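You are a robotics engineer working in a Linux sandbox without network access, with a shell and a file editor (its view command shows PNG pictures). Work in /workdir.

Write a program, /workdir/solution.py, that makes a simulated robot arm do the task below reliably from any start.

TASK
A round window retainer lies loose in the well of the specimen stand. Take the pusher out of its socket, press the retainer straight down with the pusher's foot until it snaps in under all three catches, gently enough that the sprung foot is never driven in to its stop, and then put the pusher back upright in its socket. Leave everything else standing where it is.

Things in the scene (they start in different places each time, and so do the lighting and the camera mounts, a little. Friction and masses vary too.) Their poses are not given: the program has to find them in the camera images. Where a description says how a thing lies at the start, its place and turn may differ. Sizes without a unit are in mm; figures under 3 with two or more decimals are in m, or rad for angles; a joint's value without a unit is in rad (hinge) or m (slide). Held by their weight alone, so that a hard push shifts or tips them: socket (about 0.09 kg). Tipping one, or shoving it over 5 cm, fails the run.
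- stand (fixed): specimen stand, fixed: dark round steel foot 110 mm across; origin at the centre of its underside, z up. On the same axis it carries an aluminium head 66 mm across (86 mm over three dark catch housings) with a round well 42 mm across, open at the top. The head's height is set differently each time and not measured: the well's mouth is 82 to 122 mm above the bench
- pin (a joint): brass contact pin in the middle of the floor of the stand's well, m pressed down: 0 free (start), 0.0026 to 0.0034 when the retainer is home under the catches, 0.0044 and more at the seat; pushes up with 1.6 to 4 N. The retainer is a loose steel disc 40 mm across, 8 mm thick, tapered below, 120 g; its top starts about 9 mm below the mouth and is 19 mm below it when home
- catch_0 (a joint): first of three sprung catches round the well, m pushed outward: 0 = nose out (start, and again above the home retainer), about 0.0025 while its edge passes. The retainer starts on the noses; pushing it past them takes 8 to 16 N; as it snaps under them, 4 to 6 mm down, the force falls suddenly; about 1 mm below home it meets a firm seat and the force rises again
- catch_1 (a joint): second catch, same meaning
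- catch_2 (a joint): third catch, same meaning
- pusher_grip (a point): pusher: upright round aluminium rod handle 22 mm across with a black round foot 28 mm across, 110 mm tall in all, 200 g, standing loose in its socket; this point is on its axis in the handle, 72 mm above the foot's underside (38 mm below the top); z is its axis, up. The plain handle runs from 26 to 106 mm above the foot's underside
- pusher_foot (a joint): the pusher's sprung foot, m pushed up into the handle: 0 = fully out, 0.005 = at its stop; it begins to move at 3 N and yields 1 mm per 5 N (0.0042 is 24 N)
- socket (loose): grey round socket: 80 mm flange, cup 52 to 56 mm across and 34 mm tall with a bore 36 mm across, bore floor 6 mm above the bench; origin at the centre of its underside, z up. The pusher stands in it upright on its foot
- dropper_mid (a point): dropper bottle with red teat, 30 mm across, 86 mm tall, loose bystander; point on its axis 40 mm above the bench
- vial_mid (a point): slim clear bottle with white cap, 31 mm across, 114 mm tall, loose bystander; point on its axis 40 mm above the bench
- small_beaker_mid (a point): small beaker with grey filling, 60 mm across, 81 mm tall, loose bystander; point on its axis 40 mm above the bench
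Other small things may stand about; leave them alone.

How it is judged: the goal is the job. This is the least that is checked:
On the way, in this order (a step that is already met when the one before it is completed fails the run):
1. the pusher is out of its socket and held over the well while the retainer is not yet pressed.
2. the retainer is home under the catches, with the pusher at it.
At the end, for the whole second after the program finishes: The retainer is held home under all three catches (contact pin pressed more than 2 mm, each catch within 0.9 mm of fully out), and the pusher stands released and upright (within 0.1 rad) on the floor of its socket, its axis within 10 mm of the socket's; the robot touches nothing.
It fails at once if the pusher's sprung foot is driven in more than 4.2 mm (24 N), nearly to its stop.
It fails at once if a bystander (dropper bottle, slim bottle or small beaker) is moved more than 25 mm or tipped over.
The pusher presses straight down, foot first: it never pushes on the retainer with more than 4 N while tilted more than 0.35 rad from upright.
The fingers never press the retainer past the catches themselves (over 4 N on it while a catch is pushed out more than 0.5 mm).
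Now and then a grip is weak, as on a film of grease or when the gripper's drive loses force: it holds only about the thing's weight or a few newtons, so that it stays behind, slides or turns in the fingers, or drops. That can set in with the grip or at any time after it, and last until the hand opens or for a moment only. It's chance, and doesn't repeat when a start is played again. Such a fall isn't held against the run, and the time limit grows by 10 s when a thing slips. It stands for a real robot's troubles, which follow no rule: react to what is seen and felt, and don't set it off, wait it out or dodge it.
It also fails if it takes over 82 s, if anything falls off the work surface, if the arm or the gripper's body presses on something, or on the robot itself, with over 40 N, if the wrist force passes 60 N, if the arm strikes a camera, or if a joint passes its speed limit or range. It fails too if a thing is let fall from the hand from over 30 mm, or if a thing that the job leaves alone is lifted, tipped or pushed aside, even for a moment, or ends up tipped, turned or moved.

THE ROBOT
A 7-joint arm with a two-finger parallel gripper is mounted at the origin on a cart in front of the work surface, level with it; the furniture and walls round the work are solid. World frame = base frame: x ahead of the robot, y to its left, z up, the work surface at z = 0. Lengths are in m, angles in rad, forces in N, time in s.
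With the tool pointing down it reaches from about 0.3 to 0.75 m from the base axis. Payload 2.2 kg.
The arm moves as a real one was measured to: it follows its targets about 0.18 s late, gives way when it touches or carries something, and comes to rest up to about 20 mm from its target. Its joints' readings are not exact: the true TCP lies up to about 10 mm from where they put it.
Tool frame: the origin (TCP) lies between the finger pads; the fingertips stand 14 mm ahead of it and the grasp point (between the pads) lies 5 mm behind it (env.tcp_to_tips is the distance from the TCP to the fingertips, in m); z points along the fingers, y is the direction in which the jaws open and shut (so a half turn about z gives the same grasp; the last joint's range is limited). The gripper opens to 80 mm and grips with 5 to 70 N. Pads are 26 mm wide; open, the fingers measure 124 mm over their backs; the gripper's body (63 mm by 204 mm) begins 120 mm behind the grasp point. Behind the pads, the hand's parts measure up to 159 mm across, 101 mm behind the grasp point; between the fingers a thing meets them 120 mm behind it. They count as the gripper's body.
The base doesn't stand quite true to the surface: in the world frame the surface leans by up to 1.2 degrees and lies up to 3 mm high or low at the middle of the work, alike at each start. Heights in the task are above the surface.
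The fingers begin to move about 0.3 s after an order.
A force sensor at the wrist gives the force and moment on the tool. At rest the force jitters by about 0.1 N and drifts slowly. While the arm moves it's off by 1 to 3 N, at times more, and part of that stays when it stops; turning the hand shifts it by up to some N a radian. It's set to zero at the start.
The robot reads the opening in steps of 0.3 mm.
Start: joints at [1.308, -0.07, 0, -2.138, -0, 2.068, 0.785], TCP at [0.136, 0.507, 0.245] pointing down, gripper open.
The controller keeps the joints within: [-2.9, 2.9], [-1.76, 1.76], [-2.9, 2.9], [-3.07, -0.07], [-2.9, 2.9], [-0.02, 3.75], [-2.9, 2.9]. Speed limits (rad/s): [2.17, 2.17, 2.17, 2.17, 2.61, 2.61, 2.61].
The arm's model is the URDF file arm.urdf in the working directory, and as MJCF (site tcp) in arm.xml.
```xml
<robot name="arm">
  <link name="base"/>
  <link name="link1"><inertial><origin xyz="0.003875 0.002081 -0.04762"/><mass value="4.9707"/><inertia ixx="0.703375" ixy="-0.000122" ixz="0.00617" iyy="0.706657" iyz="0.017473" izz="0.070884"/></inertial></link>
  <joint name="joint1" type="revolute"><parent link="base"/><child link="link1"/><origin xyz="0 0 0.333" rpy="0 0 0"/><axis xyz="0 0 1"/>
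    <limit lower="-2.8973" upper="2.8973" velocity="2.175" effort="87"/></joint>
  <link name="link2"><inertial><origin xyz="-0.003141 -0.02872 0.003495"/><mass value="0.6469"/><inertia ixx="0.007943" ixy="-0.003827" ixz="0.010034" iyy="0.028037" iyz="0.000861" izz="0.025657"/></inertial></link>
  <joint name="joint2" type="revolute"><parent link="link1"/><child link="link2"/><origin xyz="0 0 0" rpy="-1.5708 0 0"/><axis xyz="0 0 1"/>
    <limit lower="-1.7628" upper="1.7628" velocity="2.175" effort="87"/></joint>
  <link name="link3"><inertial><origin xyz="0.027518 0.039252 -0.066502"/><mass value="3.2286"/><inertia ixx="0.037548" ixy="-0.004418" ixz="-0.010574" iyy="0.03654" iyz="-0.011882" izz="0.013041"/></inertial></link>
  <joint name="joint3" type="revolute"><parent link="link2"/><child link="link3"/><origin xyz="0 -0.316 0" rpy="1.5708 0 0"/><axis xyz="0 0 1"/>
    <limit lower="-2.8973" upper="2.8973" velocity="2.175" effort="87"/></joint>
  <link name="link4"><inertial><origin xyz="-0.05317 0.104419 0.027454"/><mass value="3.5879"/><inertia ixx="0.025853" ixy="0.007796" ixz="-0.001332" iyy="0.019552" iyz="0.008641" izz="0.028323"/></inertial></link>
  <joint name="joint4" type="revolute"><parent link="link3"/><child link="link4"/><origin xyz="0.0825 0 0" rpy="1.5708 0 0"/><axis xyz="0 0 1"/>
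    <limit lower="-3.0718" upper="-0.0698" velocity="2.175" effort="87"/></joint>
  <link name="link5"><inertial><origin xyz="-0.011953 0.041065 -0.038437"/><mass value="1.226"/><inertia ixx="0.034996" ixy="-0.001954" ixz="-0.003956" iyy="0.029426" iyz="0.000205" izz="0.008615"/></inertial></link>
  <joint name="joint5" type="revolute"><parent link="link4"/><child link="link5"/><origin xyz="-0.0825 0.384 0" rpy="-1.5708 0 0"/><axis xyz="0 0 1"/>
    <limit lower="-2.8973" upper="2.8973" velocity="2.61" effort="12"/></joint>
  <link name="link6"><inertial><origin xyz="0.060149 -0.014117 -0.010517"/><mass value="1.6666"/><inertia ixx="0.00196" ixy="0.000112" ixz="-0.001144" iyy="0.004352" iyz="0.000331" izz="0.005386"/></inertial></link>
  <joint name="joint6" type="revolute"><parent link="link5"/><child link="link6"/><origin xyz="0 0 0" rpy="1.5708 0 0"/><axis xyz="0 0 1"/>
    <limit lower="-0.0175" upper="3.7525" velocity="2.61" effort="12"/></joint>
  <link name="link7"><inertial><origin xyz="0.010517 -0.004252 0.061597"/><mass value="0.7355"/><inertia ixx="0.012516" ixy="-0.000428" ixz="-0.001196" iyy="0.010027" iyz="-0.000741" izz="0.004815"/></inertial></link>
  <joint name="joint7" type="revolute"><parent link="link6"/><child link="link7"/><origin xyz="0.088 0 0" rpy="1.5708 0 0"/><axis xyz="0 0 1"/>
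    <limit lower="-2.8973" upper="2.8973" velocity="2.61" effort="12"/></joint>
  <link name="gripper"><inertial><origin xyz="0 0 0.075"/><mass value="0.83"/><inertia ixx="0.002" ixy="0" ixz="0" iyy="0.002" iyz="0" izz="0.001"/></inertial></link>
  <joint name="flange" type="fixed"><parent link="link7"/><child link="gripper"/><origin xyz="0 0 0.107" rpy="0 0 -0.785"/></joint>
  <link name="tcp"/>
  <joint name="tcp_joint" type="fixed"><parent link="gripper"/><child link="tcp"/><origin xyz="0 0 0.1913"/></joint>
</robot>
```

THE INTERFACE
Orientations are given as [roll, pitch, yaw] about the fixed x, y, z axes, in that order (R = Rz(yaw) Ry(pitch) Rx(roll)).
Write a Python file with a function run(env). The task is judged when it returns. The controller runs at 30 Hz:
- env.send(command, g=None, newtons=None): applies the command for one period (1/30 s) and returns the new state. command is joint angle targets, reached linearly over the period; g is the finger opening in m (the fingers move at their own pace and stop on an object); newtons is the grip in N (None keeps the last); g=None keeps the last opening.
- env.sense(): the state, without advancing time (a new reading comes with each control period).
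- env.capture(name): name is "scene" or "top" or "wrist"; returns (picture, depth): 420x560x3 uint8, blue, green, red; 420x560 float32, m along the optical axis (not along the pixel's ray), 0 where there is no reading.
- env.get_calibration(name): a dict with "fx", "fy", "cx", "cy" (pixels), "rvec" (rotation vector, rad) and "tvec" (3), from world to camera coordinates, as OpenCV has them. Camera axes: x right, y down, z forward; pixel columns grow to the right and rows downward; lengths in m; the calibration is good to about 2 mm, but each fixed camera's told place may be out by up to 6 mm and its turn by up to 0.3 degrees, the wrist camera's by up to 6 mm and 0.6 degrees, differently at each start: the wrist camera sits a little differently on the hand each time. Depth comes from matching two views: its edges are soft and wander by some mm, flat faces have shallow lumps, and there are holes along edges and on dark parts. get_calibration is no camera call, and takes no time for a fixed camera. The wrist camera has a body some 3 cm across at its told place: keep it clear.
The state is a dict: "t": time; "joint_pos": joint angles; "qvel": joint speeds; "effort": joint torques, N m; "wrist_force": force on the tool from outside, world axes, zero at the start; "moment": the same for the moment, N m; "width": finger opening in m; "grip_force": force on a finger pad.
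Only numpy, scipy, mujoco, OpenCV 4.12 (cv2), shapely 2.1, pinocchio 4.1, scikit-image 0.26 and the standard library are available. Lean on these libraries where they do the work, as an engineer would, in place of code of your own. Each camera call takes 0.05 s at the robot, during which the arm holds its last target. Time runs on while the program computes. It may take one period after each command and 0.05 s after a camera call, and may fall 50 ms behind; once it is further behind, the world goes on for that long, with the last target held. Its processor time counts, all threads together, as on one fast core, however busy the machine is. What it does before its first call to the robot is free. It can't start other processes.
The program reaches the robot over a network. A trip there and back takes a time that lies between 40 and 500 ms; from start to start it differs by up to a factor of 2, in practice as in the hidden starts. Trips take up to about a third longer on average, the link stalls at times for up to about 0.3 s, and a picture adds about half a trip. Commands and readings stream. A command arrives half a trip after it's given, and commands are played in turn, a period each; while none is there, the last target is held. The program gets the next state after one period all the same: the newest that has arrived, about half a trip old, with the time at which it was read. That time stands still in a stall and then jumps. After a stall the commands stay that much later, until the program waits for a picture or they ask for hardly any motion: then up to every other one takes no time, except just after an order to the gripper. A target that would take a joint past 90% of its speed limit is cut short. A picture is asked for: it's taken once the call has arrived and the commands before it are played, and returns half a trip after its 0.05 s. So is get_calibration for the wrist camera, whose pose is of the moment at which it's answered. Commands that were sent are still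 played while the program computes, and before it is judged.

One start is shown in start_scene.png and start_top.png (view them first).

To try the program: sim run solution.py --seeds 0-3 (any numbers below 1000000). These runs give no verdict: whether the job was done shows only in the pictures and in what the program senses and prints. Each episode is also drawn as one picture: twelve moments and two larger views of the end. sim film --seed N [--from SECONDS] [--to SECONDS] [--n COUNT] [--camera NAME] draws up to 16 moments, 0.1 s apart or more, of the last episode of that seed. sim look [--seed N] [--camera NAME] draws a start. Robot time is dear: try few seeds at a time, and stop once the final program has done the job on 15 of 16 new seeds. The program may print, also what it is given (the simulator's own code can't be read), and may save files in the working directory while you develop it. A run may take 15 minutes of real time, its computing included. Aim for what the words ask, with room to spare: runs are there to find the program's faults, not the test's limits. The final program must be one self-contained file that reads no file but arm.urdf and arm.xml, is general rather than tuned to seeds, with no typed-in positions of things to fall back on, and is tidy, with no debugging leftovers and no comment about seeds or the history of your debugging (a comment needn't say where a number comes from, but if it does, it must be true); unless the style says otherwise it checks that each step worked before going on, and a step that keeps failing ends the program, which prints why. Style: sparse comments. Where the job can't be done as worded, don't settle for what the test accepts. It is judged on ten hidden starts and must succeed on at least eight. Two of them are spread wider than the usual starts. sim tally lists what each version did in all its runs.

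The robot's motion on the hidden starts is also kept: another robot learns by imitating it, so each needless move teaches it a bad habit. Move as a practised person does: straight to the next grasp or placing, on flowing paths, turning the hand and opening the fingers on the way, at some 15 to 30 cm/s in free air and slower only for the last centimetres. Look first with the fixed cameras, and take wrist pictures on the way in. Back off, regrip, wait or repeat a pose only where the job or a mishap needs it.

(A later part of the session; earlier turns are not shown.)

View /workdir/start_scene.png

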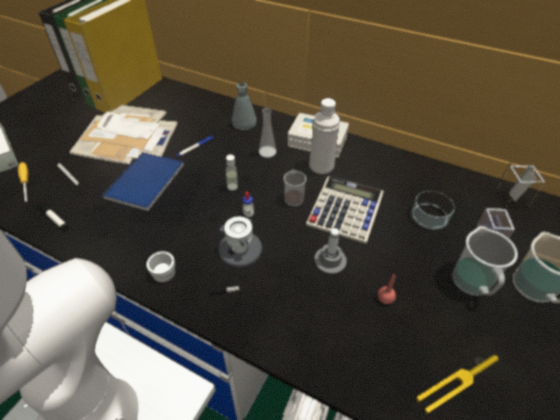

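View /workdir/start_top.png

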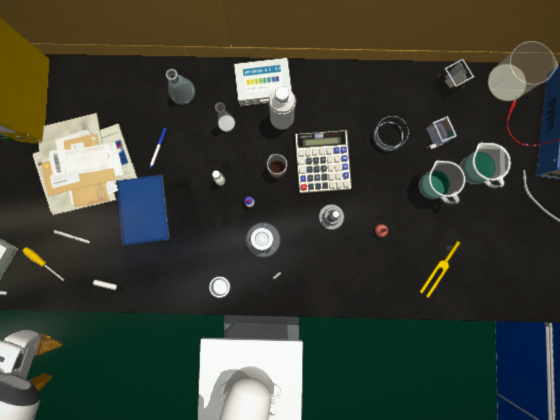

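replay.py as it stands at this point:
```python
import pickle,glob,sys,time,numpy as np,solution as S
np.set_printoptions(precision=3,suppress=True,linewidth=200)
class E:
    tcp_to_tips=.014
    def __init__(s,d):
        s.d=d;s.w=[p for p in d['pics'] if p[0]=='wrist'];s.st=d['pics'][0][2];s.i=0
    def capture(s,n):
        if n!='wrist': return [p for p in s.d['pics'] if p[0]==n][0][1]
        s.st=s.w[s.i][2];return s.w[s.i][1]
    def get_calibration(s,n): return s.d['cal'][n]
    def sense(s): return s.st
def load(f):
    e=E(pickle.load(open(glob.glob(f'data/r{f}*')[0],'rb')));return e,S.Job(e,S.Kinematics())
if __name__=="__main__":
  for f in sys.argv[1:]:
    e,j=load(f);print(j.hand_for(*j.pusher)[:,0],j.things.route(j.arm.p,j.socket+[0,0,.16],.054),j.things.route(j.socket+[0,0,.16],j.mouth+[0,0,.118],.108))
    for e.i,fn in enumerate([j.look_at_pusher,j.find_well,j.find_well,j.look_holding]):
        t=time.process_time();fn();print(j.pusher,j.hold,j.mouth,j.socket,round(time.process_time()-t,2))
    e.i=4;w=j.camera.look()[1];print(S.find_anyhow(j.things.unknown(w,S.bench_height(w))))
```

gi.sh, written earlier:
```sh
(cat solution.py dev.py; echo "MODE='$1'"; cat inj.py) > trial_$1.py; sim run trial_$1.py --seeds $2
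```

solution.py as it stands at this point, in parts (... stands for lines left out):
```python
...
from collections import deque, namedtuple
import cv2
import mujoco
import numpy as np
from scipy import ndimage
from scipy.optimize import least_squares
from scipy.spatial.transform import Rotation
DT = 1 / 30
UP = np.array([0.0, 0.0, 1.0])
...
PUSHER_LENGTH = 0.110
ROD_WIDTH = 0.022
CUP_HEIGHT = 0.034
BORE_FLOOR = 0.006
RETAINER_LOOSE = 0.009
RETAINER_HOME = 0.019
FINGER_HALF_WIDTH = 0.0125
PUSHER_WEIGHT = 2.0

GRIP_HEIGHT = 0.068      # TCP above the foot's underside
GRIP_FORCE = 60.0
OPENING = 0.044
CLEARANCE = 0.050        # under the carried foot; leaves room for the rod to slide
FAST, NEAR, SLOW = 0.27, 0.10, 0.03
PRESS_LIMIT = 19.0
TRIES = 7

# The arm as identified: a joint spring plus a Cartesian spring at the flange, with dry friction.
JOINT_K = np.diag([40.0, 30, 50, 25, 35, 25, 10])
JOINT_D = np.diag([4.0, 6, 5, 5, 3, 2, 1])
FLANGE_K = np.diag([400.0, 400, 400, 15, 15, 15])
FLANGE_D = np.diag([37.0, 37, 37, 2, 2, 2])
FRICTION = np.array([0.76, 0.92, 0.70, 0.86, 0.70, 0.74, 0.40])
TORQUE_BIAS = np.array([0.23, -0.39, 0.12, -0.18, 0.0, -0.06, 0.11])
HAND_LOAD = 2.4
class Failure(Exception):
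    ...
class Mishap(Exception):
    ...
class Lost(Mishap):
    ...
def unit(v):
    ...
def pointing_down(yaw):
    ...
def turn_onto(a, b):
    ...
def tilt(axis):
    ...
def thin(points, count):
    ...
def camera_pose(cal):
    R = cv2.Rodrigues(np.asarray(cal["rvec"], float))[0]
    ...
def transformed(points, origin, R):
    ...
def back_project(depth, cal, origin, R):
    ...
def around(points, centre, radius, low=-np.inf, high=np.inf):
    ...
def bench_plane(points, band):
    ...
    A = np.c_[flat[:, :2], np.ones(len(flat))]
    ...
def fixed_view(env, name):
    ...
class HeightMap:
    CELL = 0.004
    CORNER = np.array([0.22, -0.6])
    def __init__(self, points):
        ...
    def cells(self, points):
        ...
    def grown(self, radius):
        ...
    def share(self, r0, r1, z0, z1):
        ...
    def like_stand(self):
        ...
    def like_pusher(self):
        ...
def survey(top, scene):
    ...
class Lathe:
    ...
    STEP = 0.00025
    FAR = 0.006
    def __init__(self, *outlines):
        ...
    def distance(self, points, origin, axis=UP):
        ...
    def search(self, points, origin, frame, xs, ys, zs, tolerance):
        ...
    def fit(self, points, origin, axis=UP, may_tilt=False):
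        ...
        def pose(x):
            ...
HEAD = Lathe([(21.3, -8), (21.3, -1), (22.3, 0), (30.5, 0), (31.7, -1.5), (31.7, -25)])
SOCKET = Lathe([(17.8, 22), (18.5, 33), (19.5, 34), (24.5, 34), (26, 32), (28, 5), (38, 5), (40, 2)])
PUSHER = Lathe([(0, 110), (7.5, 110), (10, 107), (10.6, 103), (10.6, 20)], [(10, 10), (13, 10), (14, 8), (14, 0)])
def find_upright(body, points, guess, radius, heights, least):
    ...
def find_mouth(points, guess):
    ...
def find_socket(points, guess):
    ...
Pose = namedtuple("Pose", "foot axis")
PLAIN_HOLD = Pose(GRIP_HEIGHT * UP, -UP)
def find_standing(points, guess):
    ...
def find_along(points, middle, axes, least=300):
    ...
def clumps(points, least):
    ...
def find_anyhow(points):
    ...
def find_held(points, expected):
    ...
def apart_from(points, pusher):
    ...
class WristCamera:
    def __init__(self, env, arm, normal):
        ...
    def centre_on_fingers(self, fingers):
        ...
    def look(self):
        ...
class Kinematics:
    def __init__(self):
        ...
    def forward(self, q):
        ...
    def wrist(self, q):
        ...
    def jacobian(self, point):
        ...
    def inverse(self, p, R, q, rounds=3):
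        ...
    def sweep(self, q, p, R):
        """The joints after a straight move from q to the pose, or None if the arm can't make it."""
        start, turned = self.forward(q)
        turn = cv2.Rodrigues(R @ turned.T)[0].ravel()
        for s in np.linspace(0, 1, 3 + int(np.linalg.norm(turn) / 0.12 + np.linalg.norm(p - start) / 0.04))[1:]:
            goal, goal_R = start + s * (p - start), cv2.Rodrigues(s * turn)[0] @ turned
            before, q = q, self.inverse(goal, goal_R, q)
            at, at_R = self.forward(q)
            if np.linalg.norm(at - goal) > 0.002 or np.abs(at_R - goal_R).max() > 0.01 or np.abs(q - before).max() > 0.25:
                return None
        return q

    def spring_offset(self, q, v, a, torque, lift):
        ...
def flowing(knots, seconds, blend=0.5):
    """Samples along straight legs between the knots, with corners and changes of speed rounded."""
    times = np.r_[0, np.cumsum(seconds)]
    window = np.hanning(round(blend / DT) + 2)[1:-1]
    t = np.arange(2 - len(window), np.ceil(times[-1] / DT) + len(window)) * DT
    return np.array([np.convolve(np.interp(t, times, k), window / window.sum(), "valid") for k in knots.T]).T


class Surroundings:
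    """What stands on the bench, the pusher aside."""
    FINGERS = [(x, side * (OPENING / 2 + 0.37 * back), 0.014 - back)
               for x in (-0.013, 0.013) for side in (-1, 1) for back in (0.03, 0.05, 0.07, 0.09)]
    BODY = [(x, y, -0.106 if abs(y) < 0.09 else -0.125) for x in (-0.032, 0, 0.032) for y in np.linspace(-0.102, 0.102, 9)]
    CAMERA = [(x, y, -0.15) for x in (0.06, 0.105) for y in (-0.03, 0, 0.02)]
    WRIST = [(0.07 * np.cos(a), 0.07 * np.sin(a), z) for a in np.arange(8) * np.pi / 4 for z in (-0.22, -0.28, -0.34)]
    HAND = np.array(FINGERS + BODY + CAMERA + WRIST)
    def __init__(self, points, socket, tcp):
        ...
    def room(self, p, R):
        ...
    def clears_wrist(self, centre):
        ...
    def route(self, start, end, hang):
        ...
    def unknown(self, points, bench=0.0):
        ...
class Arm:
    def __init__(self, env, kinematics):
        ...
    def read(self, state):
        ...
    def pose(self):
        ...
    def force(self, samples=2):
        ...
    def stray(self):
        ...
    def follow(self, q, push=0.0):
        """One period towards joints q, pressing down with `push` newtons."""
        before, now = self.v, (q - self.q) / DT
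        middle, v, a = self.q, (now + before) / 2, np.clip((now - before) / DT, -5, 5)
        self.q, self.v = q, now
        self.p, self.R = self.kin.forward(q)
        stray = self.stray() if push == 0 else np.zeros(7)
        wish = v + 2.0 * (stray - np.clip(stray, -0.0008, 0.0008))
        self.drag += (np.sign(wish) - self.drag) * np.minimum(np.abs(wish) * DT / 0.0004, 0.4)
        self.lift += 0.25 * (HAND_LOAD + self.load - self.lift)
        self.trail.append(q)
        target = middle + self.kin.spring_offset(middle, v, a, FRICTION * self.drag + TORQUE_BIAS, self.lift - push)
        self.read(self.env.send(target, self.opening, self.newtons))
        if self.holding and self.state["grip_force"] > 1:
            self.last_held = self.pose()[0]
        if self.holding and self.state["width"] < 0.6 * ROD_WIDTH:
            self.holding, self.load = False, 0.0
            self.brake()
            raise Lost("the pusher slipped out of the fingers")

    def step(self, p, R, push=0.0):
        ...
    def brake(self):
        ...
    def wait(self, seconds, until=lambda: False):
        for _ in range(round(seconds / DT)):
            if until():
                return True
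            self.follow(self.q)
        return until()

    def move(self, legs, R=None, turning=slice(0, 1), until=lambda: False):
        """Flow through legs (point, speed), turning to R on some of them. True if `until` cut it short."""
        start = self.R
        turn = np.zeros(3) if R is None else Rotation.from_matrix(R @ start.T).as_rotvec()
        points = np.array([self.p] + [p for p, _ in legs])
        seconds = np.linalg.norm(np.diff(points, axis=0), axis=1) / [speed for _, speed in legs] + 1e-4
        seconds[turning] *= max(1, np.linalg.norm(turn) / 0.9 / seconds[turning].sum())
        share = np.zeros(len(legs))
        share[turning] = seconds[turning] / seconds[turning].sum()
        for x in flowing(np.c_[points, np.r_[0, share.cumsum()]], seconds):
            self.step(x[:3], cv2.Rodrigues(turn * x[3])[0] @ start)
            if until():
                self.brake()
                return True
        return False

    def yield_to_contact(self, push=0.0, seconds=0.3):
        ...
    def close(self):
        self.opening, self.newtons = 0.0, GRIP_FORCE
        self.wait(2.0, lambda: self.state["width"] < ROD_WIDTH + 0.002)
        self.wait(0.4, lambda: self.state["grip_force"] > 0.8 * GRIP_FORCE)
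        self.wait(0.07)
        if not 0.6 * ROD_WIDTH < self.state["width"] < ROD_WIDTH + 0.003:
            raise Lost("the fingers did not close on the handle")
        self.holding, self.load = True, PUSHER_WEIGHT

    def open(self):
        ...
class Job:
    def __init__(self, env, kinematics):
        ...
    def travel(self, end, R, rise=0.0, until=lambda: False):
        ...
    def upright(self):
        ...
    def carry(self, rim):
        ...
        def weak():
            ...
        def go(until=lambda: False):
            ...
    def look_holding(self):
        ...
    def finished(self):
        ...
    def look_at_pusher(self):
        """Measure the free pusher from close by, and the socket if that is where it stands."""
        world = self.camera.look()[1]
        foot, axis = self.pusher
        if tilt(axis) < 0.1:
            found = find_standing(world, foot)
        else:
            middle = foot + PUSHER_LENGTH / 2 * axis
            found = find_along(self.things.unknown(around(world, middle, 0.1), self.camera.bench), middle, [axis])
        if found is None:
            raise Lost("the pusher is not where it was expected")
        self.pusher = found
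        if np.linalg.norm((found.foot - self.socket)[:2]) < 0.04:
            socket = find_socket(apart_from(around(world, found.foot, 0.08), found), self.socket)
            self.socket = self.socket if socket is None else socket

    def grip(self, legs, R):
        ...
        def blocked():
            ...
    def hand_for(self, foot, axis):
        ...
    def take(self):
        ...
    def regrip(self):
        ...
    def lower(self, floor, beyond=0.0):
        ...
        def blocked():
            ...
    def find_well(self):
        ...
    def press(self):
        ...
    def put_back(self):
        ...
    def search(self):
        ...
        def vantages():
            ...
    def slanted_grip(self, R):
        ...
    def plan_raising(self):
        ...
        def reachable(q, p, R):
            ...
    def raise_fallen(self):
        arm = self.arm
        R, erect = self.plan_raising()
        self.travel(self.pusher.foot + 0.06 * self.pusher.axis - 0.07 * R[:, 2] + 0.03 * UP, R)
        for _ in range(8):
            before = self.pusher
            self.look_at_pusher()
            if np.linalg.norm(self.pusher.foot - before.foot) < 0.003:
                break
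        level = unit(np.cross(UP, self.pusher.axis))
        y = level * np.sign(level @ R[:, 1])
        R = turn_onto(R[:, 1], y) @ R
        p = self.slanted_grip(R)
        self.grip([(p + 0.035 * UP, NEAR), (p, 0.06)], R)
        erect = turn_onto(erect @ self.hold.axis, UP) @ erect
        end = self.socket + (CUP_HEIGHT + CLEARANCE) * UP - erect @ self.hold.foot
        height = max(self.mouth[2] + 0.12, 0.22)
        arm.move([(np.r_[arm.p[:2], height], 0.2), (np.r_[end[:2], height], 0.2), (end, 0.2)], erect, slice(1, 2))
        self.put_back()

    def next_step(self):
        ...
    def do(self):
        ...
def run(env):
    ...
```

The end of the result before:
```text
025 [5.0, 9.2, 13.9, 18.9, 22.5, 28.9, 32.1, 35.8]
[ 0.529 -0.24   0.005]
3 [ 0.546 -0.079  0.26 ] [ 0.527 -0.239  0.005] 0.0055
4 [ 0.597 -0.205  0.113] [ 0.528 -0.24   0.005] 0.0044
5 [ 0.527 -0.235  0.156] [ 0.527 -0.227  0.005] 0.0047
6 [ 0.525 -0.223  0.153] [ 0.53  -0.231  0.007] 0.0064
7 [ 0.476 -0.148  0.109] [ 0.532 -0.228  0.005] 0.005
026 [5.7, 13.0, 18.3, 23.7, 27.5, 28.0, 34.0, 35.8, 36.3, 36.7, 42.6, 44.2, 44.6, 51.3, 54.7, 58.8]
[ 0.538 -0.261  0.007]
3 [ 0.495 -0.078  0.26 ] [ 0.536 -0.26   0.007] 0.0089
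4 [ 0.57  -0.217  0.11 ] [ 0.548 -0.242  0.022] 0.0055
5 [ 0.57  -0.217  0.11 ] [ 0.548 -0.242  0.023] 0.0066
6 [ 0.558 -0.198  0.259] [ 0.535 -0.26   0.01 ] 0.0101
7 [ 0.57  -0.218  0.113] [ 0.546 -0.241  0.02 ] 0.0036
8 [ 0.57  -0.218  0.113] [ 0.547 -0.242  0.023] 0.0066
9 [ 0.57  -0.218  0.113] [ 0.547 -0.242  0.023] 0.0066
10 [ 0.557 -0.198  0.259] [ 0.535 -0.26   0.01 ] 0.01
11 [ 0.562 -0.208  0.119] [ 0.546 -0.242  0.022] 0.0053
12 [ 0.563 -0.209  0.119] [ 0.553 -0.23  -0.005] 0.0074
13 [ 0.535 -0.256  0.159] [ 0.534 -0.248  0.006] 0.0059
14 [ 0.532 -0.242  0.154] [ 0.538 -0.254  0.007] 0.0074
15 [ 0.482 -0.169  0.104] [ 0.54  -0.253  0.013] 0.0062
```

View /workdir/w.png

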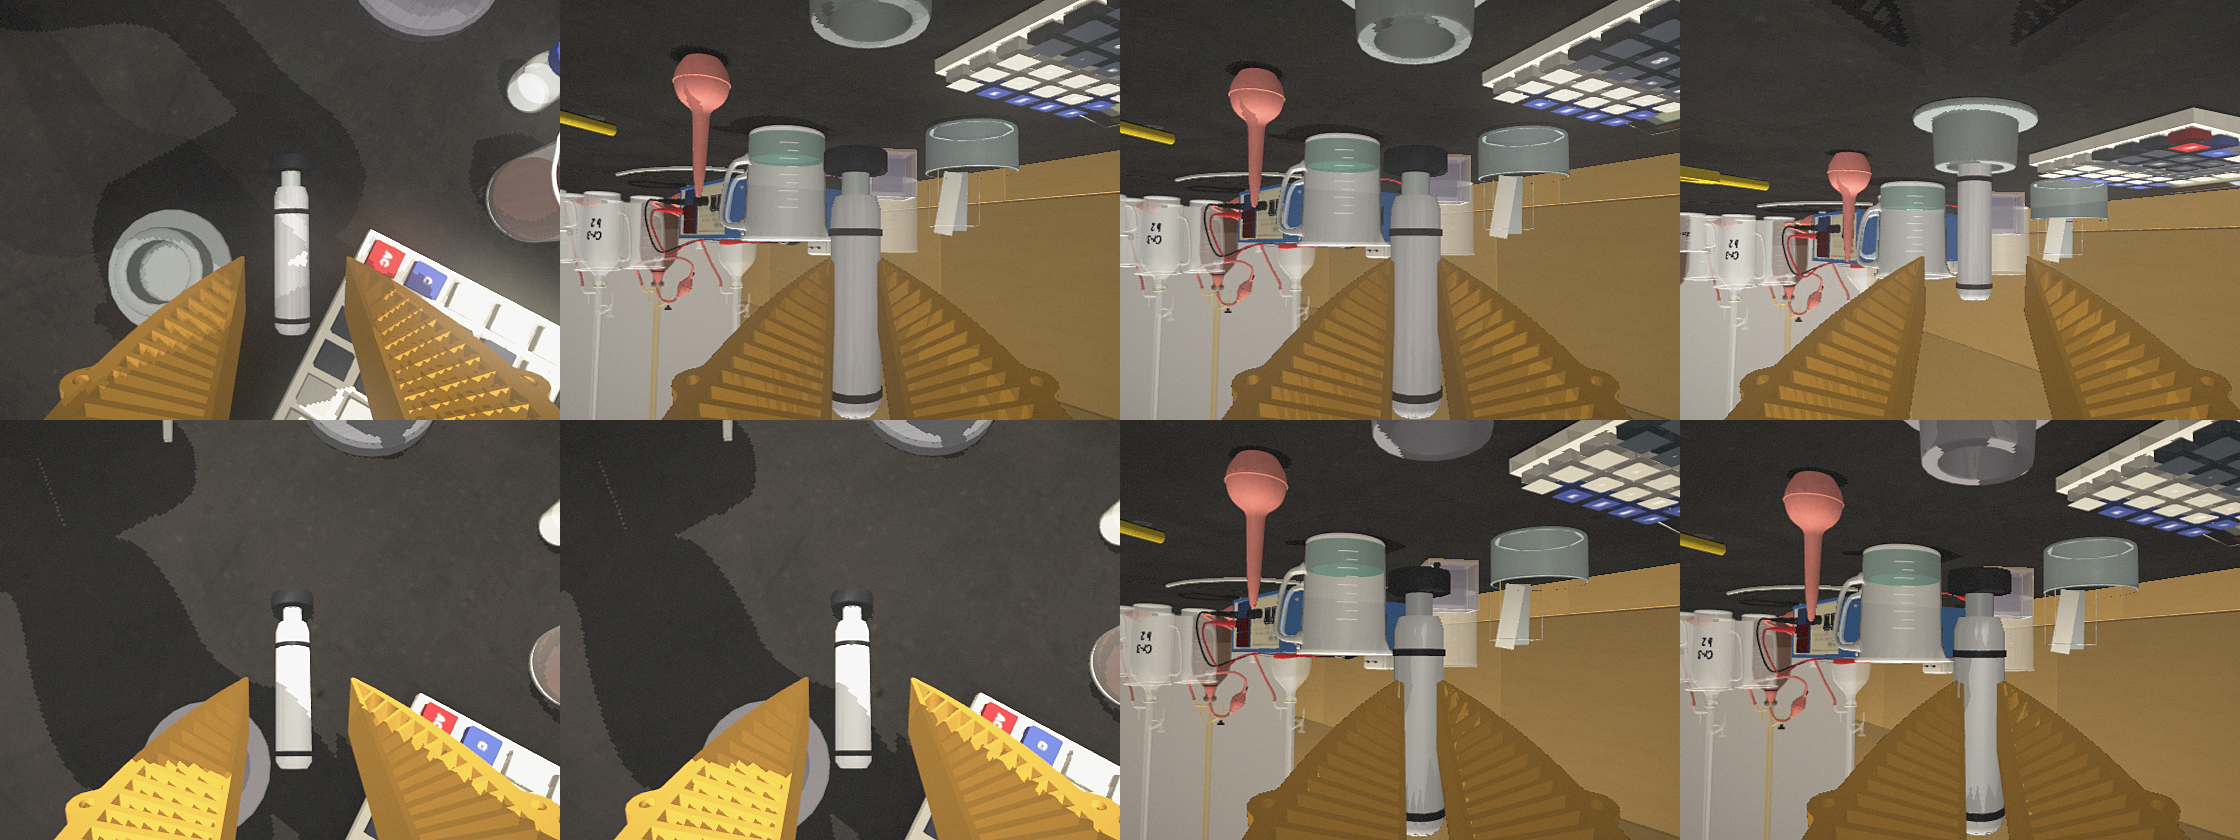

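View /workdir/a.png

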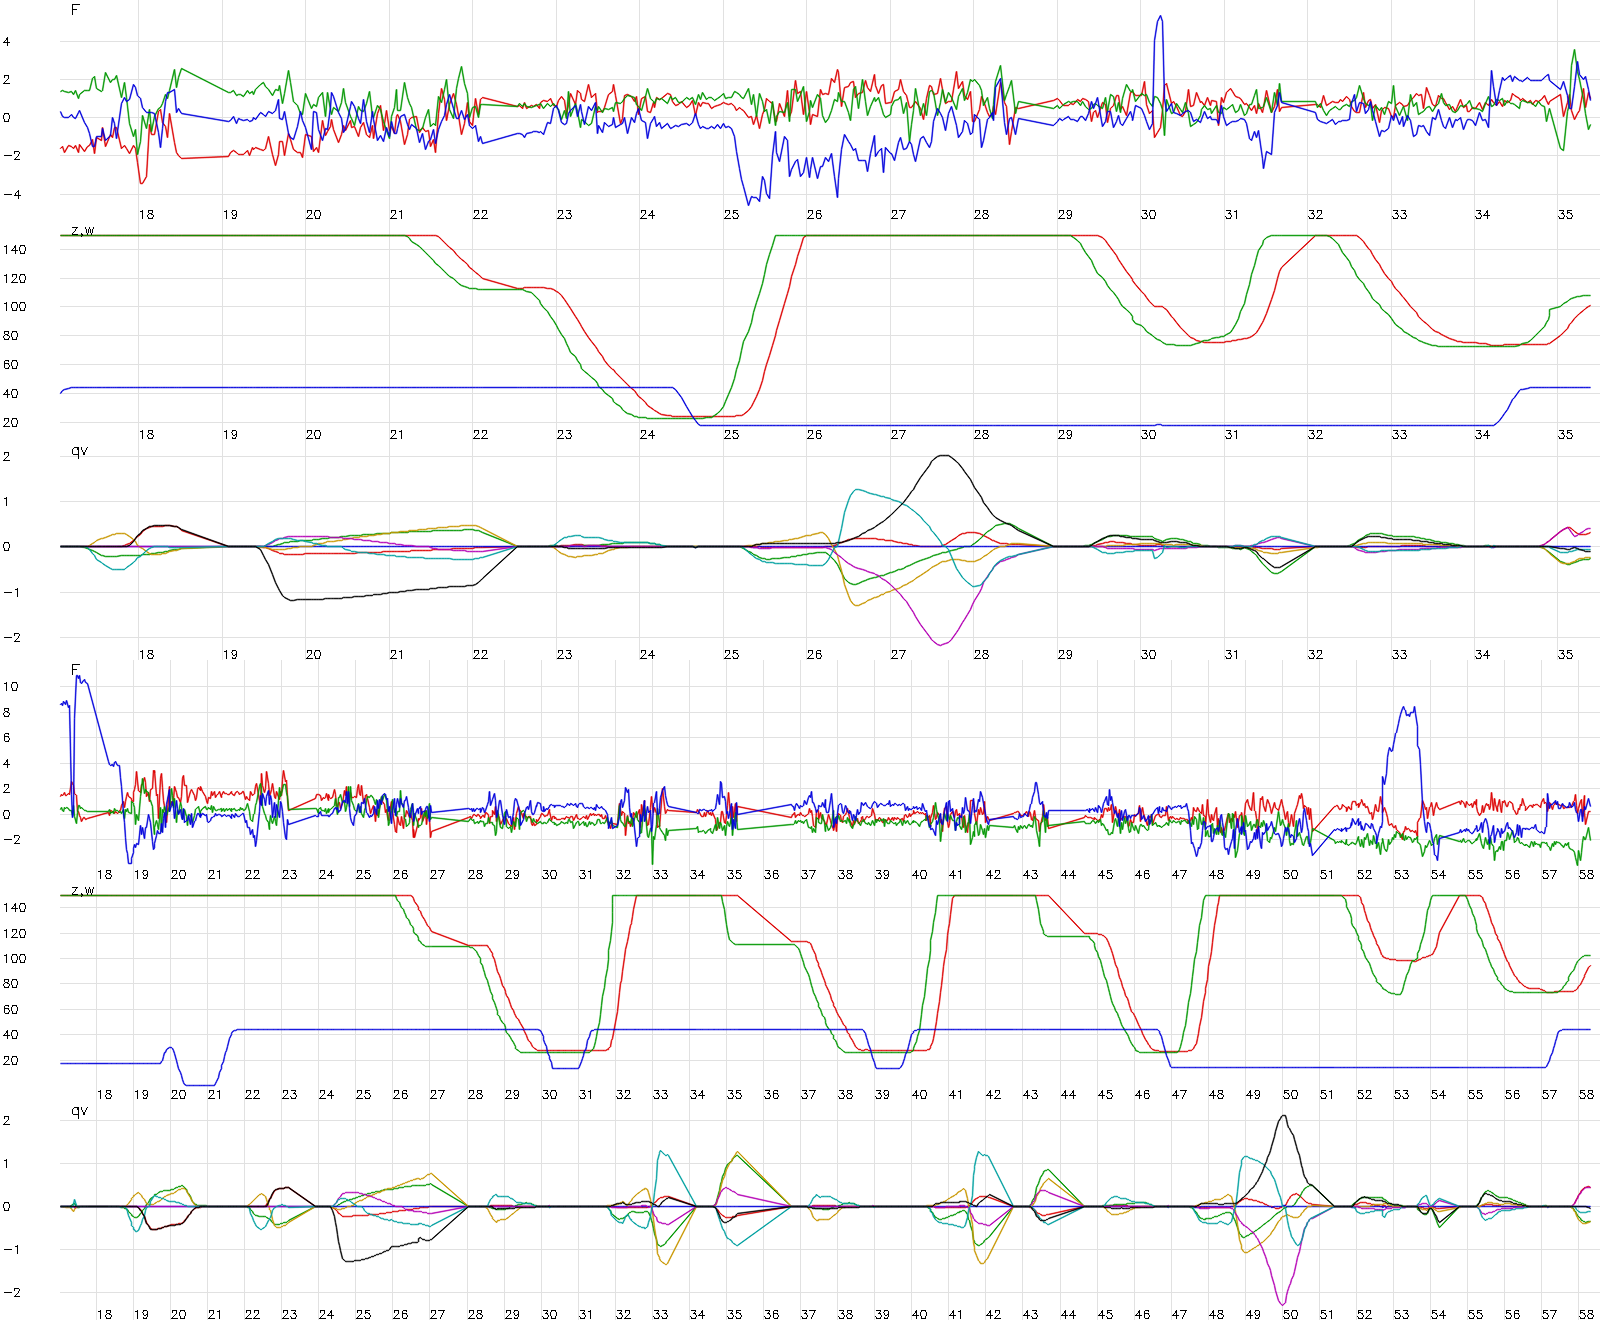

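```bash
cd /workdir; cat > e10.py <<'E'
exec(open("ed.py").read())
s=s.replace("0.6 * ROD_WIDTH","EMPTY_WIDTH")
rep("OPENING = 0.044\n","OPENING = 0.044\nEMPTY_WIDTH = 0.008      # the soft pads read well under the rod's width\n")
rep("PRESS_LIMIT = 19.0\n","JOINT_SPEED = 1.3\nPRESS_LIMIT = 19.0       # N; the foot's stop is near at 24\n")
between("        for x in flowing(","            if until():",'''        path = [self.q]
        for x in flowing(np.c_[points, np.r_[0, share.cumsum()]], seconds):
            path.append(self.kin.inverse(x[:3], cv2.Rodrigues(turn * x[3])[0] @ start, path[-1], rounds=2))
        for q in paced(np.array(path)):
            self.follow(q)
''')
rep("class Surroundings:",'''def paced(path):
    """The joint path after its first sample, slowed where a joint would be too fast."""
    periods = np.r_[0, np.maximum(1, np.abs(np.diff(path, axis=0)).max(1) / (JOINT_SPEED * DT)).cumsum()]
    return np.array([np.interp(np.arange(1, periods[-1] + 1), periods, joint) for joint in path.T]).T


class Surroundings:''')
rep("(CUP_HEIGHT + CLEARANCE) * UP - erect @ self.hold.foot","(CUP_HEIGHT + 0.02) * UP - erect @ self.hold.foot  # low, to have the socket in view")
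rep("(end, 0.2)], erect, slice(1, 2))","(end, 0.15)], erect, slice(1, 2))")
rep('''    BODY = [(x, y, -0.106 if abs(y) < 0.09 else -0.125) for x in (-0.032, 0, 0.032) for y in np.linspace(-0.102, 0.102, 9)]''','''    BODY = [(x, y, -0.106 if abs(y) < 0.09 else -0.125)
            for x in (-0.032, 0, 0.032) for y in np.linspace(-0.102, 0.102, 9)]''')
rep('''            if np.linalg.norm(at - goal) > 0.002 or np.abs(at_R - goal_R).max() > 0.01 or np.abs(q - before).max() > 0.25:''','''            missed = np.linalg.norm(at - goal) > 0.002 or np.abs(at_R - goal_R).max() > 0.01
            if missed or np.abs(q - before).max() > 0.25:''')
save()
E
python3 e10.py; python3 off.py; awk 'length>120' solution.py; sh gi.sh dropback 16,18
```

```text
seed 16: ran (41.68 s, 0.72 s of it while the program computed)
  peaks (forces smoothed over 0.04 s; joint_speed as a share of its limit): {'wrist_N': 10.29, 'joint_speed': 0.61}
  printed:
       t 5.0 pusher [ 530.92 -239.13   11.43] [ 0.   -0.02  1.  ] rel socket [1.77 0.29 6.74]
       t 9.3 hold [-0.01 -0.53 67.71] [ 0.02  0.01 -1.  ] foot [549.65  32.05 157.87] mouth [549.89  33.03 106.83] grip 60
       t 14.1 hold [ 0.43 -0.53 58.86] [ 0.02  0.01 -1.  ] foot [557.22  30.98 105.1 ] mouth [555.02  31.83 116.26] grip 60
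    pressed with about 8 N; the foot stands 12.0 mm deep
    the pusher has slid in the fingers: gripping again
       t 16.4 hold [-0.32 -0.34 68.01] [ 0.01  0.01 -1.  ] foot [557.09  30.49 105.66] mouth [556.45  31.74 117.22] grip 60
       t 20.7 hold [-0.99 -0.4  67.71] [ 0.02  0.01 -1.  ] foot [555.86  30.8   96.75] mouth [556.07  31.66 116.48] grip 60
    pressed with about 10 N; the foot stands 19.9 mm deep
    inject dropback 21.5167
    mishap: the pusher slipped out of the fingers
       t 29.2 pusher [ 553.08 -150.55   19.09] [ 0.56 -0.83 -0.03] rel socket [23.93 88.87 14.4 ]
       t 36.4 hold [56.59 -0.41 27.35] [-0.94  0.01 -0.35] foot [ 530.48 -240.98   63.47] mouth [556.99  31.61 117.19] grip 60
       t 40.2 pusher [ 534.4  -233.01   10.96] [-0.   -0.01  1.  ] rel socket [ 1.24 -0.72  5.82]
    done: the retainer is home and the pusher stands in its socket, 1.4 mm off centre
    data/r031_2479.pkl t= 40.2833
seed 18: ran (48.82 s, 1.07 s of it while the program computed)
  peaks (forces smoothed over 0.04 s; joint_speed as a share of its limit): {'wrist_N': 10.89, 'joint_speed': 0.5}
  printed:
       t 5.7 pusher [ 538.69 -259.51   13.45] [ 0.01 -0.01  1.  ] rel socket [0.85 1.47 6.28]
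       t 10.2 hold [ 0.17 -0.13 68.08] [ 0.02  0.01 -1.  ] foot [468.92  47.88 158.06] mouth [467.75  49.25 108.06] grip 60
       t 15.4 hold [ 0.11 -0.14 67.83] [ 0.02  0.01 -1.  ] foot [468.61  39.6   99.94] mouth [467.9   40.65 120.69] grip 60
    pressed with about 12 N; the foot stands 20.4 mm deep
    inject dropback 16.3167
    mishap: the pusher slipped out of the fingers
       t 24.8 pusher [ 519.56 -133.75   21.53] [ 0.63 -0.78 -0.03] rel socket [-18.28 127.22  14.36]
       t 25.2 pusher [ 519.46 -133.62   21.96] [ 0.63 -0.78 -0.03] rel socket [-18.38 127.36  14.78]
       t 32.4 hold [55.64 -1.01 28.11] [-0.94  0.02 -0.35] foot [ 538.07 -263.79   67.78] mouth [470.87  40.88 120.98] grip 60
       t 36.2 pusher [ 541.36 -252.5    11.16] [ 0.01 -0.01  1.  ] rel socket [-0.31  0.95 -3.33]
       t 40.0 pusher [ 537.46 -260.68   14.63] [ 0.01 -0.01  1.  ] rel socket [ 0.04 -0.58  6.11]
       t 43.3 hold [ 0.83 -0.58 69.26] [ 0.01  0.01 -1.  ] foot [ 540.45 -260.88   90.82] mouth [470.87  40.88 120.98] grip 60
       t 47.3 pusher [ 535.96 -258.79   14.87] [ 0.01 -0.01  1.  ] rel socket [-1.55  1.11  6.19]
    done: the retainer is home and the pusher stands in its socket, 1.9 mm off centre
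    data/r030_2480.pkl t= 47.325
seed 16 drawn, picture: /workdir/pics/film_32_16.png
seed 18 drawn, picture: /workdir/pics/film_32_18.png
2 run
```

```bash
cd /workdir; cat > e11.py <<'E'
exec(open("ed.py").read())
rep("            self.socket = self.socket if socket is None else socket\n","            if socket is not None and abs(socket[2] - self.camera.bench) < 0.006:\n                self.socket = socket\n")
save()
E
python3 e11.py; cat > a15.py <<'E'
from replay import *
import cv2
ims=[]
for f in ['019','023','024','025','026','030','031','022','018']:
    e,j=load(f);j.look_at_pusher();print(f,'socket-bench %.1f'%((j.socket[2]-j.camera.bench)*1e3),end=' ')
    for e.i in range(1,len(e.w)):
        if e.w[e.i][2]['width']<.03: continue
        w=j.camera.look()[1];m=S.find_mouth(w,j.mouth+[0,0,.008])
        if m is not None:
            c=S.around(w,m,.012,-.03,0)
            if len(c)>150: print('| t %.0f depth %.1f'%(e.st['t'],(m[2]-np.median(c[:,2]))*1e3),end=' ')
    print()
E
python3 a15.py; sim run solution.py --seeds 100-107
```

```text
019 socket-bench -0.2 | t 20 depth 18.2 
023 socket-bench 0.1 | t 18 depth 18.2 
024 socket-bench -0.3 
025 socket-bench 0.2 | t 19 depth 18.4 
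026 socket-bench -0.1 | t 24 depth 18.2 
030 socket-bench -0.1 | t 21 depth 18.1 
031 socket-bench 0.0 | t 26 depth 18.5 
022 socket-bench -0.1 | t 11 depth 9.5 
018 socket-bench 0.1 | t 11 depth 9.7 | t 14 depth 9.4 | t 15 depth 9.3 
seed 100: ran (21.87 s, 0.44 s of it while the program computed)
  peaks (forces smoothed over 0.04 s; joint_speed as a share of its limit): {'wrist_N': 10.47, 'joint_speed': 0.32}
  printed:
    pressed with about 10 N; the foot stands 20.2 mm deep
    the pusher has slid in the fingers: gripping again
    done: the retainer is home and the pusher stands in its socket, 0.8 mm off centre
seed 101: ran (23.65 s, 0.46 s of it while the program computed)
  peaks (forces smoothed over 0.04 s; joint_speed as a share of its limit): {'wrist_N': 8.68, 'joint_speed': 0.31}
  printed:
    the grip is weak: gripping again
    pressed with about 9 N; the foot stands 20.5 mm deep
    done: the retainer is home and the pusher stands in its socket, 1.1 mm off centre
seed 102: ran (19.77 s, 0.53 s of it while the program computed)
  peaks (forces smoothed over 0.04 s; joint_speed as a share of its limit): {'wrist_N': 8.4, 'joint_speed': 0.28}
  printed:
    pressed with about 9 N; the foot stands 20.4 mm deep
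    done: the retainer is home and the pusher stands in its socket, 0.5 mm off centre
seed 103: ran (21.35 s, 0.56 s of it while the program computed)
  peaks (forces smoothed over 0.04 s; joint_speed as a share of its limit): {'wrist_N': 10.44, 'joint_speed': 0.41}
  printed:
    pressed with about 12 N; the foot stands 20.0 mm deep
    done: the retainer is home and the pusher stands in its socket, 1.2 mm off centre
seed 104: ran (20.14 s, 0.59 s of it while the program computed)
  peaks (forces smoothed over 0.04 s; joint_speed as a share of its limit): {'wrist_N': 8.93, 'joint_speed': 0.27}
  printed:
    pressed with about 10 N; the foot stands 20.1 mm deep
    done: the retainer is home and the pusher stands in its socket, 1.2 mm off centre
seed 105: ran (18.79 s, 0.43 s of it while the program computed)
  peaks (forces smoothed over 0.04 s; joint_speed as a share of its limit): {'wrist_N': 8.95, 'joint_speed': 0.3}
  printed:
    pressed with about 9 N; the foot stands 19.9 mm deep
    done: the retainer is home and the pusher stands in its socket, 1.3 mm off centre
seed 106: ran (23.29 s, 0.46 s of it while the program computed)
  peaks (forces smoothed over 0.04 s; joint_speed as a share of its limit): {'wrist_N': 10.07, 'joint_speed': 0.37}
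  printed:
    pressed with about 10 N; the foot stands 20.2 mm deep
    done: the retainer is home and the pusher stands in its socket, 1.3 mm off centre
seed 107: ran (20.48 s, 0.54 s of it while the program computed)
  peaks (forces smoothed over 0.04 s; joint_speed as a share of its limit): {'wrist_N': 9.5, 'joint_speed': 0.35}
  printed:
    pressed with about 12 N; the foot stands 19.9 mm deep
    done: the retainer is home and the pusher stands in its socket, 0.5 mm off centre
seed 100 drawn, picture: /workdir/pics/film_40_100.png
seed 101 drawn, picture: /workdir/pics/film_40_101.png
seed 102 drawn, picture: /workdir/pics/film_40_102.png
seed 103 drawn, picture: /workdir/pics/film_40_103.png
seed 104 drawn, picture: /workdir/pics/film_40_104.png
seed 105 drawn, picture: /workdir/pics/film_40_105.png
seed 106 drawn, picture: /workdir/pics/film_40_106.png
seed 107 drawn, picture: /workdir/pics/film_40_107.png
8 run
```

```bash
cd /workdir; sim run solution.py --seeds 108-115; sim tally; python3 - <<'E'
from replay import *
import cv2
ims=[]
for f,i in[('022',2),('025',3),('026',3),('031',5),('019',4),('030',3)]:
    e,j=load(f);j.look_at_pusher();e.i=i;w=j.camera.look()[1];m=S.find_mouth(w,j.mouth+[0,0,.008]);p,R=j.arm.pose();c=j.camera
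    x=c.R.T@(R.T@(m-p)-c.origin);u,v=c.cal['cx']+c.cal['fx']*x[0]/x[2],c.cal['cy']+c.cal['fy']*x[1]/x[2]
    im=cv2.getRectSubPix(e.w[i][1][0],(110,110),(float(u),float(v)));im=((im/255.)**2.5*255).astype('u1');ims.append(cv2.resize(im,None,fx=5,fy=5,interpolation=cv2.INTER_CUBIC))
cv2.imwrite('w.png',np.vstack([np.hstack(ims[:3]),np.hstack(ims[3:])]))
E
```

View /workdir/w.png

View /workdir/pics/film_40_100.png

```text
seed 108: ran (20.61 s, 0.53 s of it while the program computed)
  peaks (forces smoothed over 0.04 s; joint_speed as a share of its limit): {'wrist_N': 9.61, 'joint_speed': 0.26}
  printed:
    pressed with about 9 N; the foot stands 20.1 mm deep
    done: the retainer is home and the pusher stands in its socket, 0.5 mm off centre
seed 109: ran (20.75 s, 0.53 s of it while the program computed)
  peaks (forces smoothed over 0.04 s; joint_speed as a share of its limit): {'wrist_N': 9.9, 'joint_speed': 0.34}
  printed:
    pressed with about 10 N; the foot stands 19.9 mm deep
    done: the retainer is home and the pusher stands in its socket, 0.9 mm off centre
seed 110: ran (19.72 s, 0.41 s of it while the program computed)
  peaks (forces smoothed over 0.04 s; joint_speed as a share of its limit): {'wrist_N': 9.82, 'joint_speed': 0.31}
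  printed:
    pressed with about 10 N; the foot stands 20.1 mm deep
    done: the retainer is home and the pusher stands in its socket, 0.5 mm off centre
seed 111: ran (19.27 s, 0.47 s of it while the program computed)
  peaks (forces smoothed over 0.04 s; joint_speed as a share of its limit): {'wrist_N': 9.69, 'joint_speed': 0.34}
  printed:
    pressed with about 12 N; the foot stands 19.7 mm deep
    done: the retainer is home and the pusher stands in its socket, 0.1 mm off centre
seed 112: ran (20.23 s, 0.42 s of it while the program computed)
  peaks (forces smoothed over 0.04 s; joint_speed as a share of its limit): {'wrist_N': 7.93, 'joint_speed': 0.28}
  printed:
    pressed with about 10 N; the foot stands 20.0 mm deep
    done: the retainer is home and the pusher stands in its socket, 1.0 mm off centre
seed 113: ran (21.66 s, 0.55 s of it while the program computed)
  peaks (forces smoothed over 0.04 s; joint_speed as a share of its limit): {'wrist_N': 10.31, 'joint_speed': 0.26}
  printed:
    pressed with about 12 N; the foot stands 20.3 mm deep
    done: the retainer is home and the pusher stands in its socket, 2.8 mm off centre
seed 114: ran (20.38 s, 0.38 s of it while the program computed)
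  peaks (forces smoothed over 0.04 s; joint_speed as a share of its limit): {'wrist_N': 8.38, 'joint_speed': 0.41}
  printed:
    pressed with about 9 N; the foot stands 20.1 mm deep
    done: the retainer is home and the pusher stands in its socket, 1.6 mm off centre
seed 115: ran (20.7 s, 0.31 s of it while the program computed)
  peaks (forces smoothed over 0.04 s; joint_speed as a share of its limit): {'wrist_N': 10.94, 'joint_speed': 0.38}
  printed:
    pressed with about 10 N; the foot stands 20.3 mm deep
    done: the retainer is home and the pusher stands in its socket, 1.2 mm off centre
seed 108 drawn, picture: /workdir/pics/film_48_108.png
seed 109 drawn, picture: /workdir/pics/film_48_109.png
seed 110 drawn, picture: /workdir/pics/film_48_110.png
seed 111 drawn, picture: /workdir/pics/film_48_111.png
seed 112 drawn, picture: /workdir/pics/film_48_112.png
seed 113 drawn, picture: /workdir/pics/film_48_113.png
seed 114 drawn, picture: /workdir/pics/film_48_114.png
seed 115 drawn, picture: /workdir/pics/film_48_115.png
8 run
versions 1-6: 17 runs
version 7, trial_press.py: 1 runs, on seeds 11; peak wrist force 10 N, highest fall 0 mm, largest shift of a thing to be left alone 9 mm
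version 8, trial_drop.py: 1 runs, on seeds 9; peak wrist force 10 N, highest fall 82 mm, largest shift of a thing to be left alone 9 mm
version 9, trial_dropback.py: 1 runs, on seeds 12; peak wrist force 10 N, highest fall 98 mm, largest shift of a thing to be left alone 9 mm
version 10, trial_weak.py: 1 runs, on seeds 13; peak wrist force 10 N, highest fall 0 mm, largest shift of a thing to be left alone 9 mm
version 11, trial_well.py: 1 runs, on seeds 14; peak wrist force 39 N, highest fall 3 mm, largest shift of a thing to be left alone 9 mm
version 12, trial_slide.py: 1 runs, on seeds 15; peak wrist force 10 N, highest fall 90 mm, largest shift of a thing to be left alone 9 mm
version 13, trial_dropback.py: 2 runs, on seeds 16-17; peak wrist force 11 N, highest fall 116 mm, largest shift of a thing to be left alone 9 mm
version 14, trial_dropback.py: 2 runs, on seeds 16,18; peak wrist force 11 N, highest fall 112 mm, largest shift of a thing to be left alone 9 mm
version 15, trial_well.py: 1 runs, on seeds 14; peak wrist force 11 N, highest fall 2 mm, largest shift of a thing to be left alone 9 mm
version 16, trial_drop.py: 2 runs, on seeds 19-20; peak wrist force 11 N, highest fall 67 mm, largest shift of a thing to be left alone 9 mm
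version 17, trial_dropback.py: 2 runs, on seeds 16,18; peak wrist force 11 N, highest fall 112 mm, largest shift of a thing to be left alone 9 mm
version 18, solution.py as it stands: 16 runs, on seeds 100-115; peak wrist force 11 N, highest fall 1 mm, largest shift of a thing to be left alone 9 mm
```

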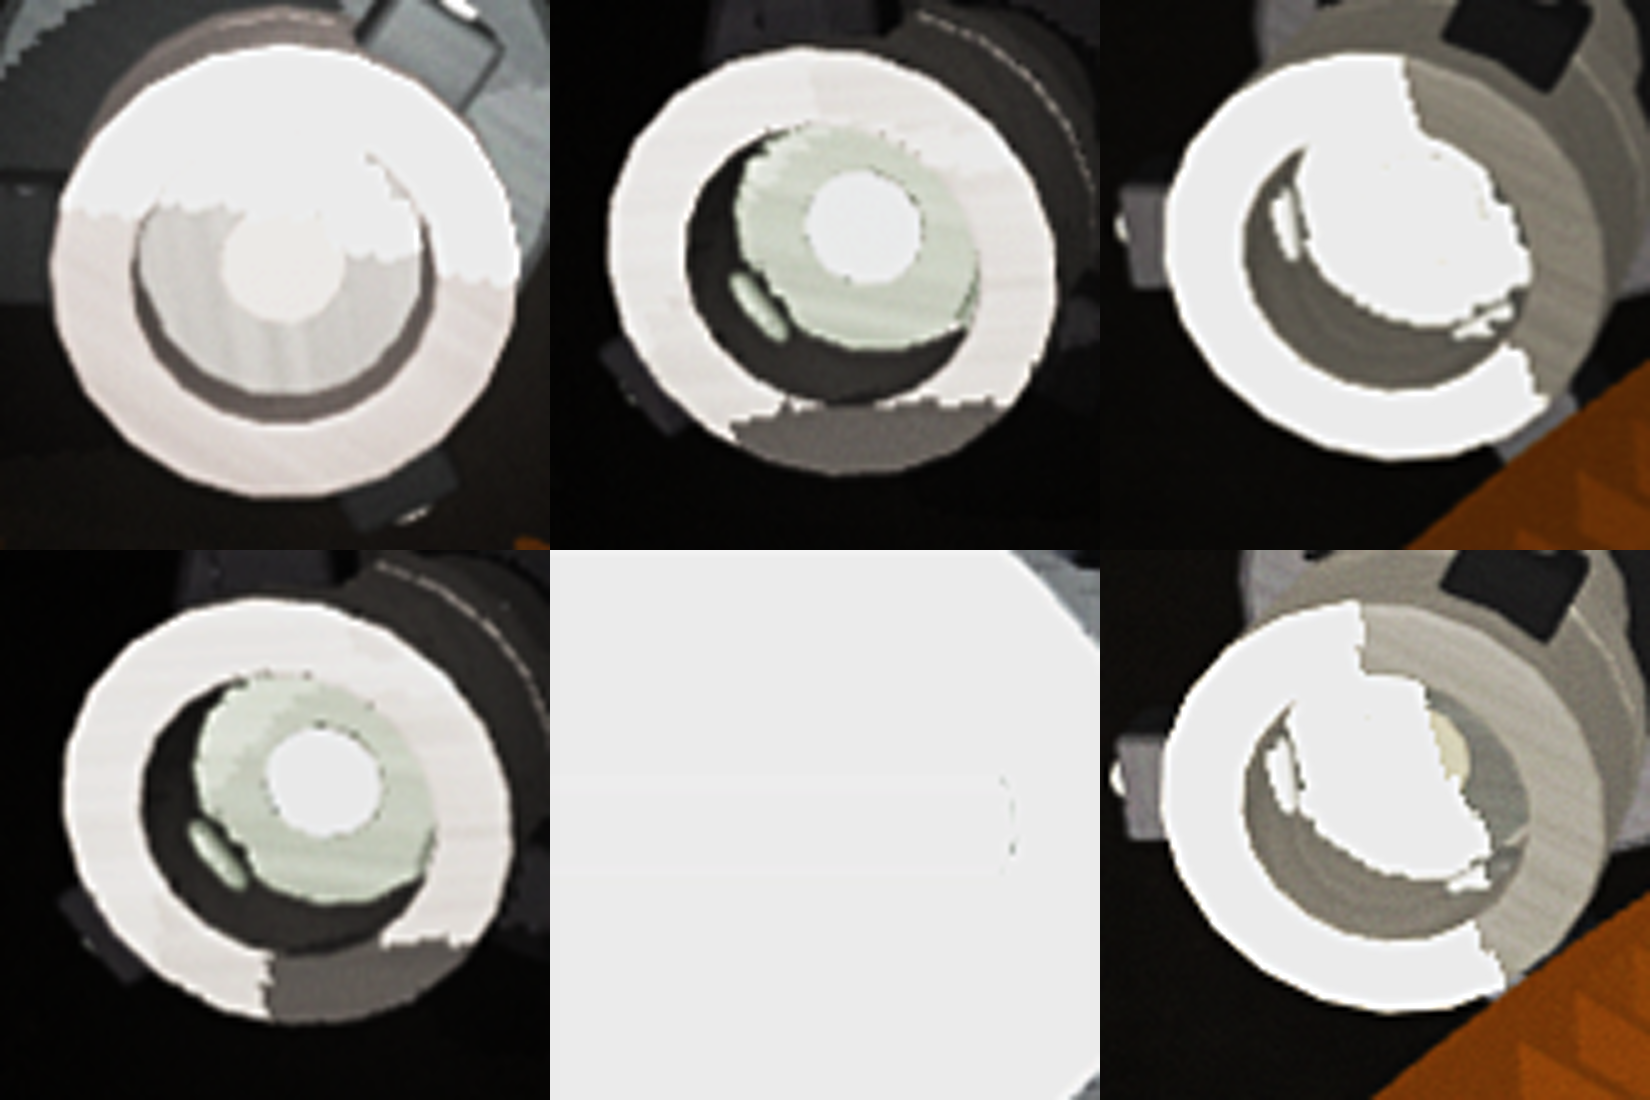

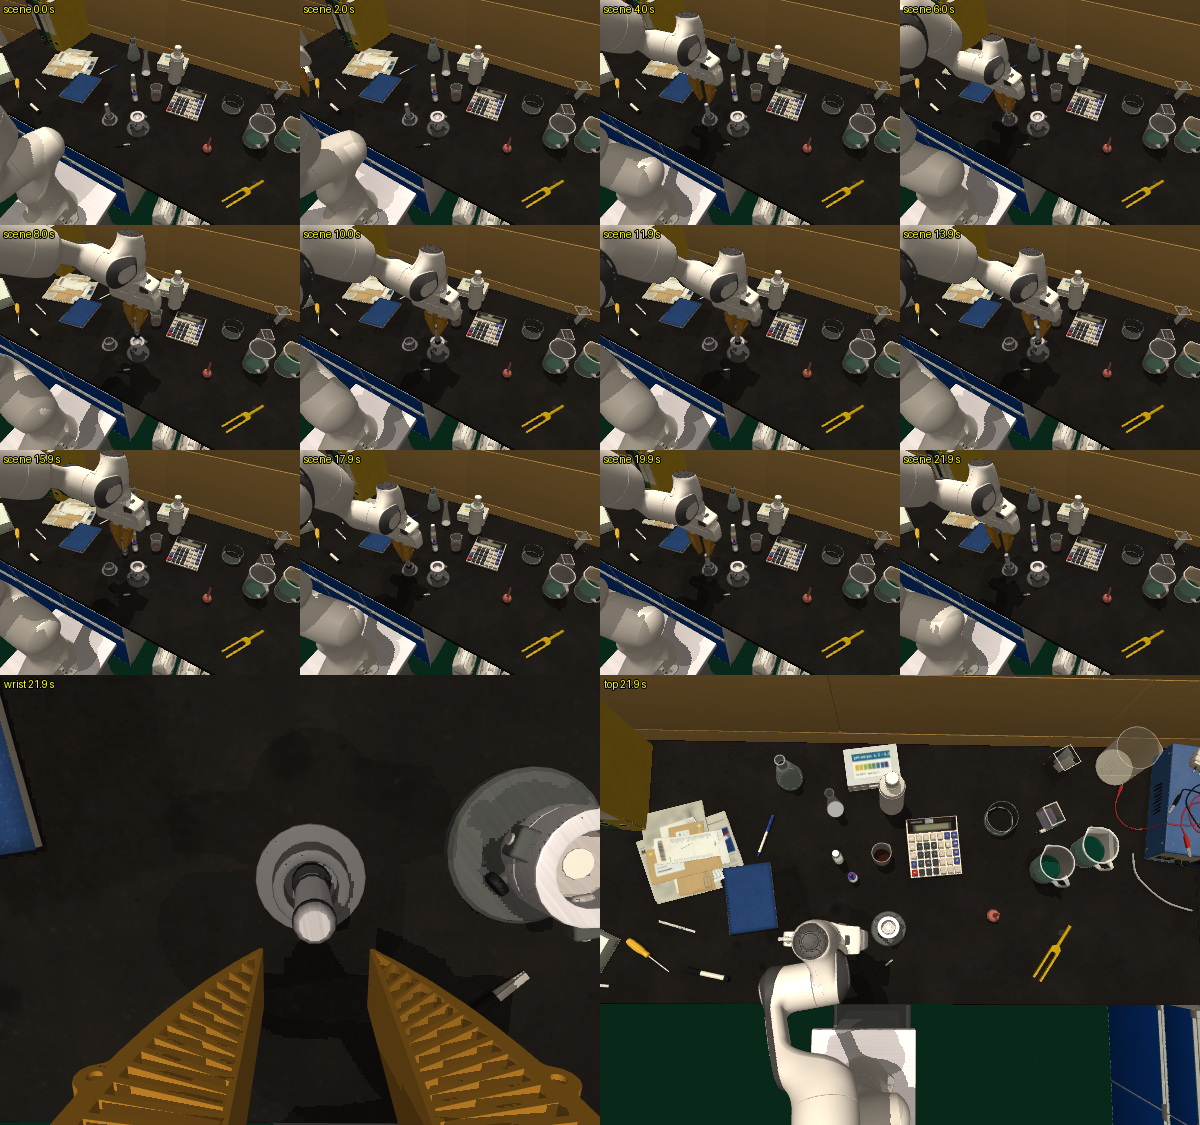

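```bash
cd /workdir; (cat solution.py; cat <<'E'

def _nopress(self):
    self.find_well(); self.lower(self.mouth - 0.004 * UP); self.home = True; self.find_well()
Job.press = _nopress
E
) > nopress.py; sim run nopress.py --seeds 102; sim tally | tail -2
```

```text
seed 102: ran (16.91 s, 0.34 s of it while the program computed)
  peaks (forces smoothed over 0.04 s; joint_speed as a share of its limit): {'wrist_N': 3.63, 'joint_speed': 0.28}
  printed:
    done: the retainer is home and the pusher stands in its socket, 0.7 mm off centre
seed 102 drawn, picture: /workdir/pics/film_49_102.png
1 run
version 18, solution.py as it stands: 16 runs, on seeds 100-115; peak wrist force 11 N, highest fall 1 mm, largest shift of a thing to be left alone 9 mm
version 19, nopress.py: 1 runs, on seeds 102; peak wrist force 4 N, highest fall 0 mm, largest shift of a thing to be left alone 0 mm
```

```bash
cd /workdir; mkdir -p dev; for f in *.py *.sh a.png b.png w.png top.png scene.png data; do [ $f = solution.py ] || mv $f dev/; done; rm -rf __pycache__; ls; grep -n -i -E 'seed|debug|pickle|open\(.*[\"'"'"']' solution.py; sim tally | grep 'as it stands'
```

```text
arm.urdf
arm.xml
dev
pics
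solution.py
start_scene.png
start_top.png
version 18, solution.py as it stands: 16 runs, on seeds 100-115; peak wrist force 11 N, highest fall 1 mm, largest shift of a thing to be left alone 9 mm
```

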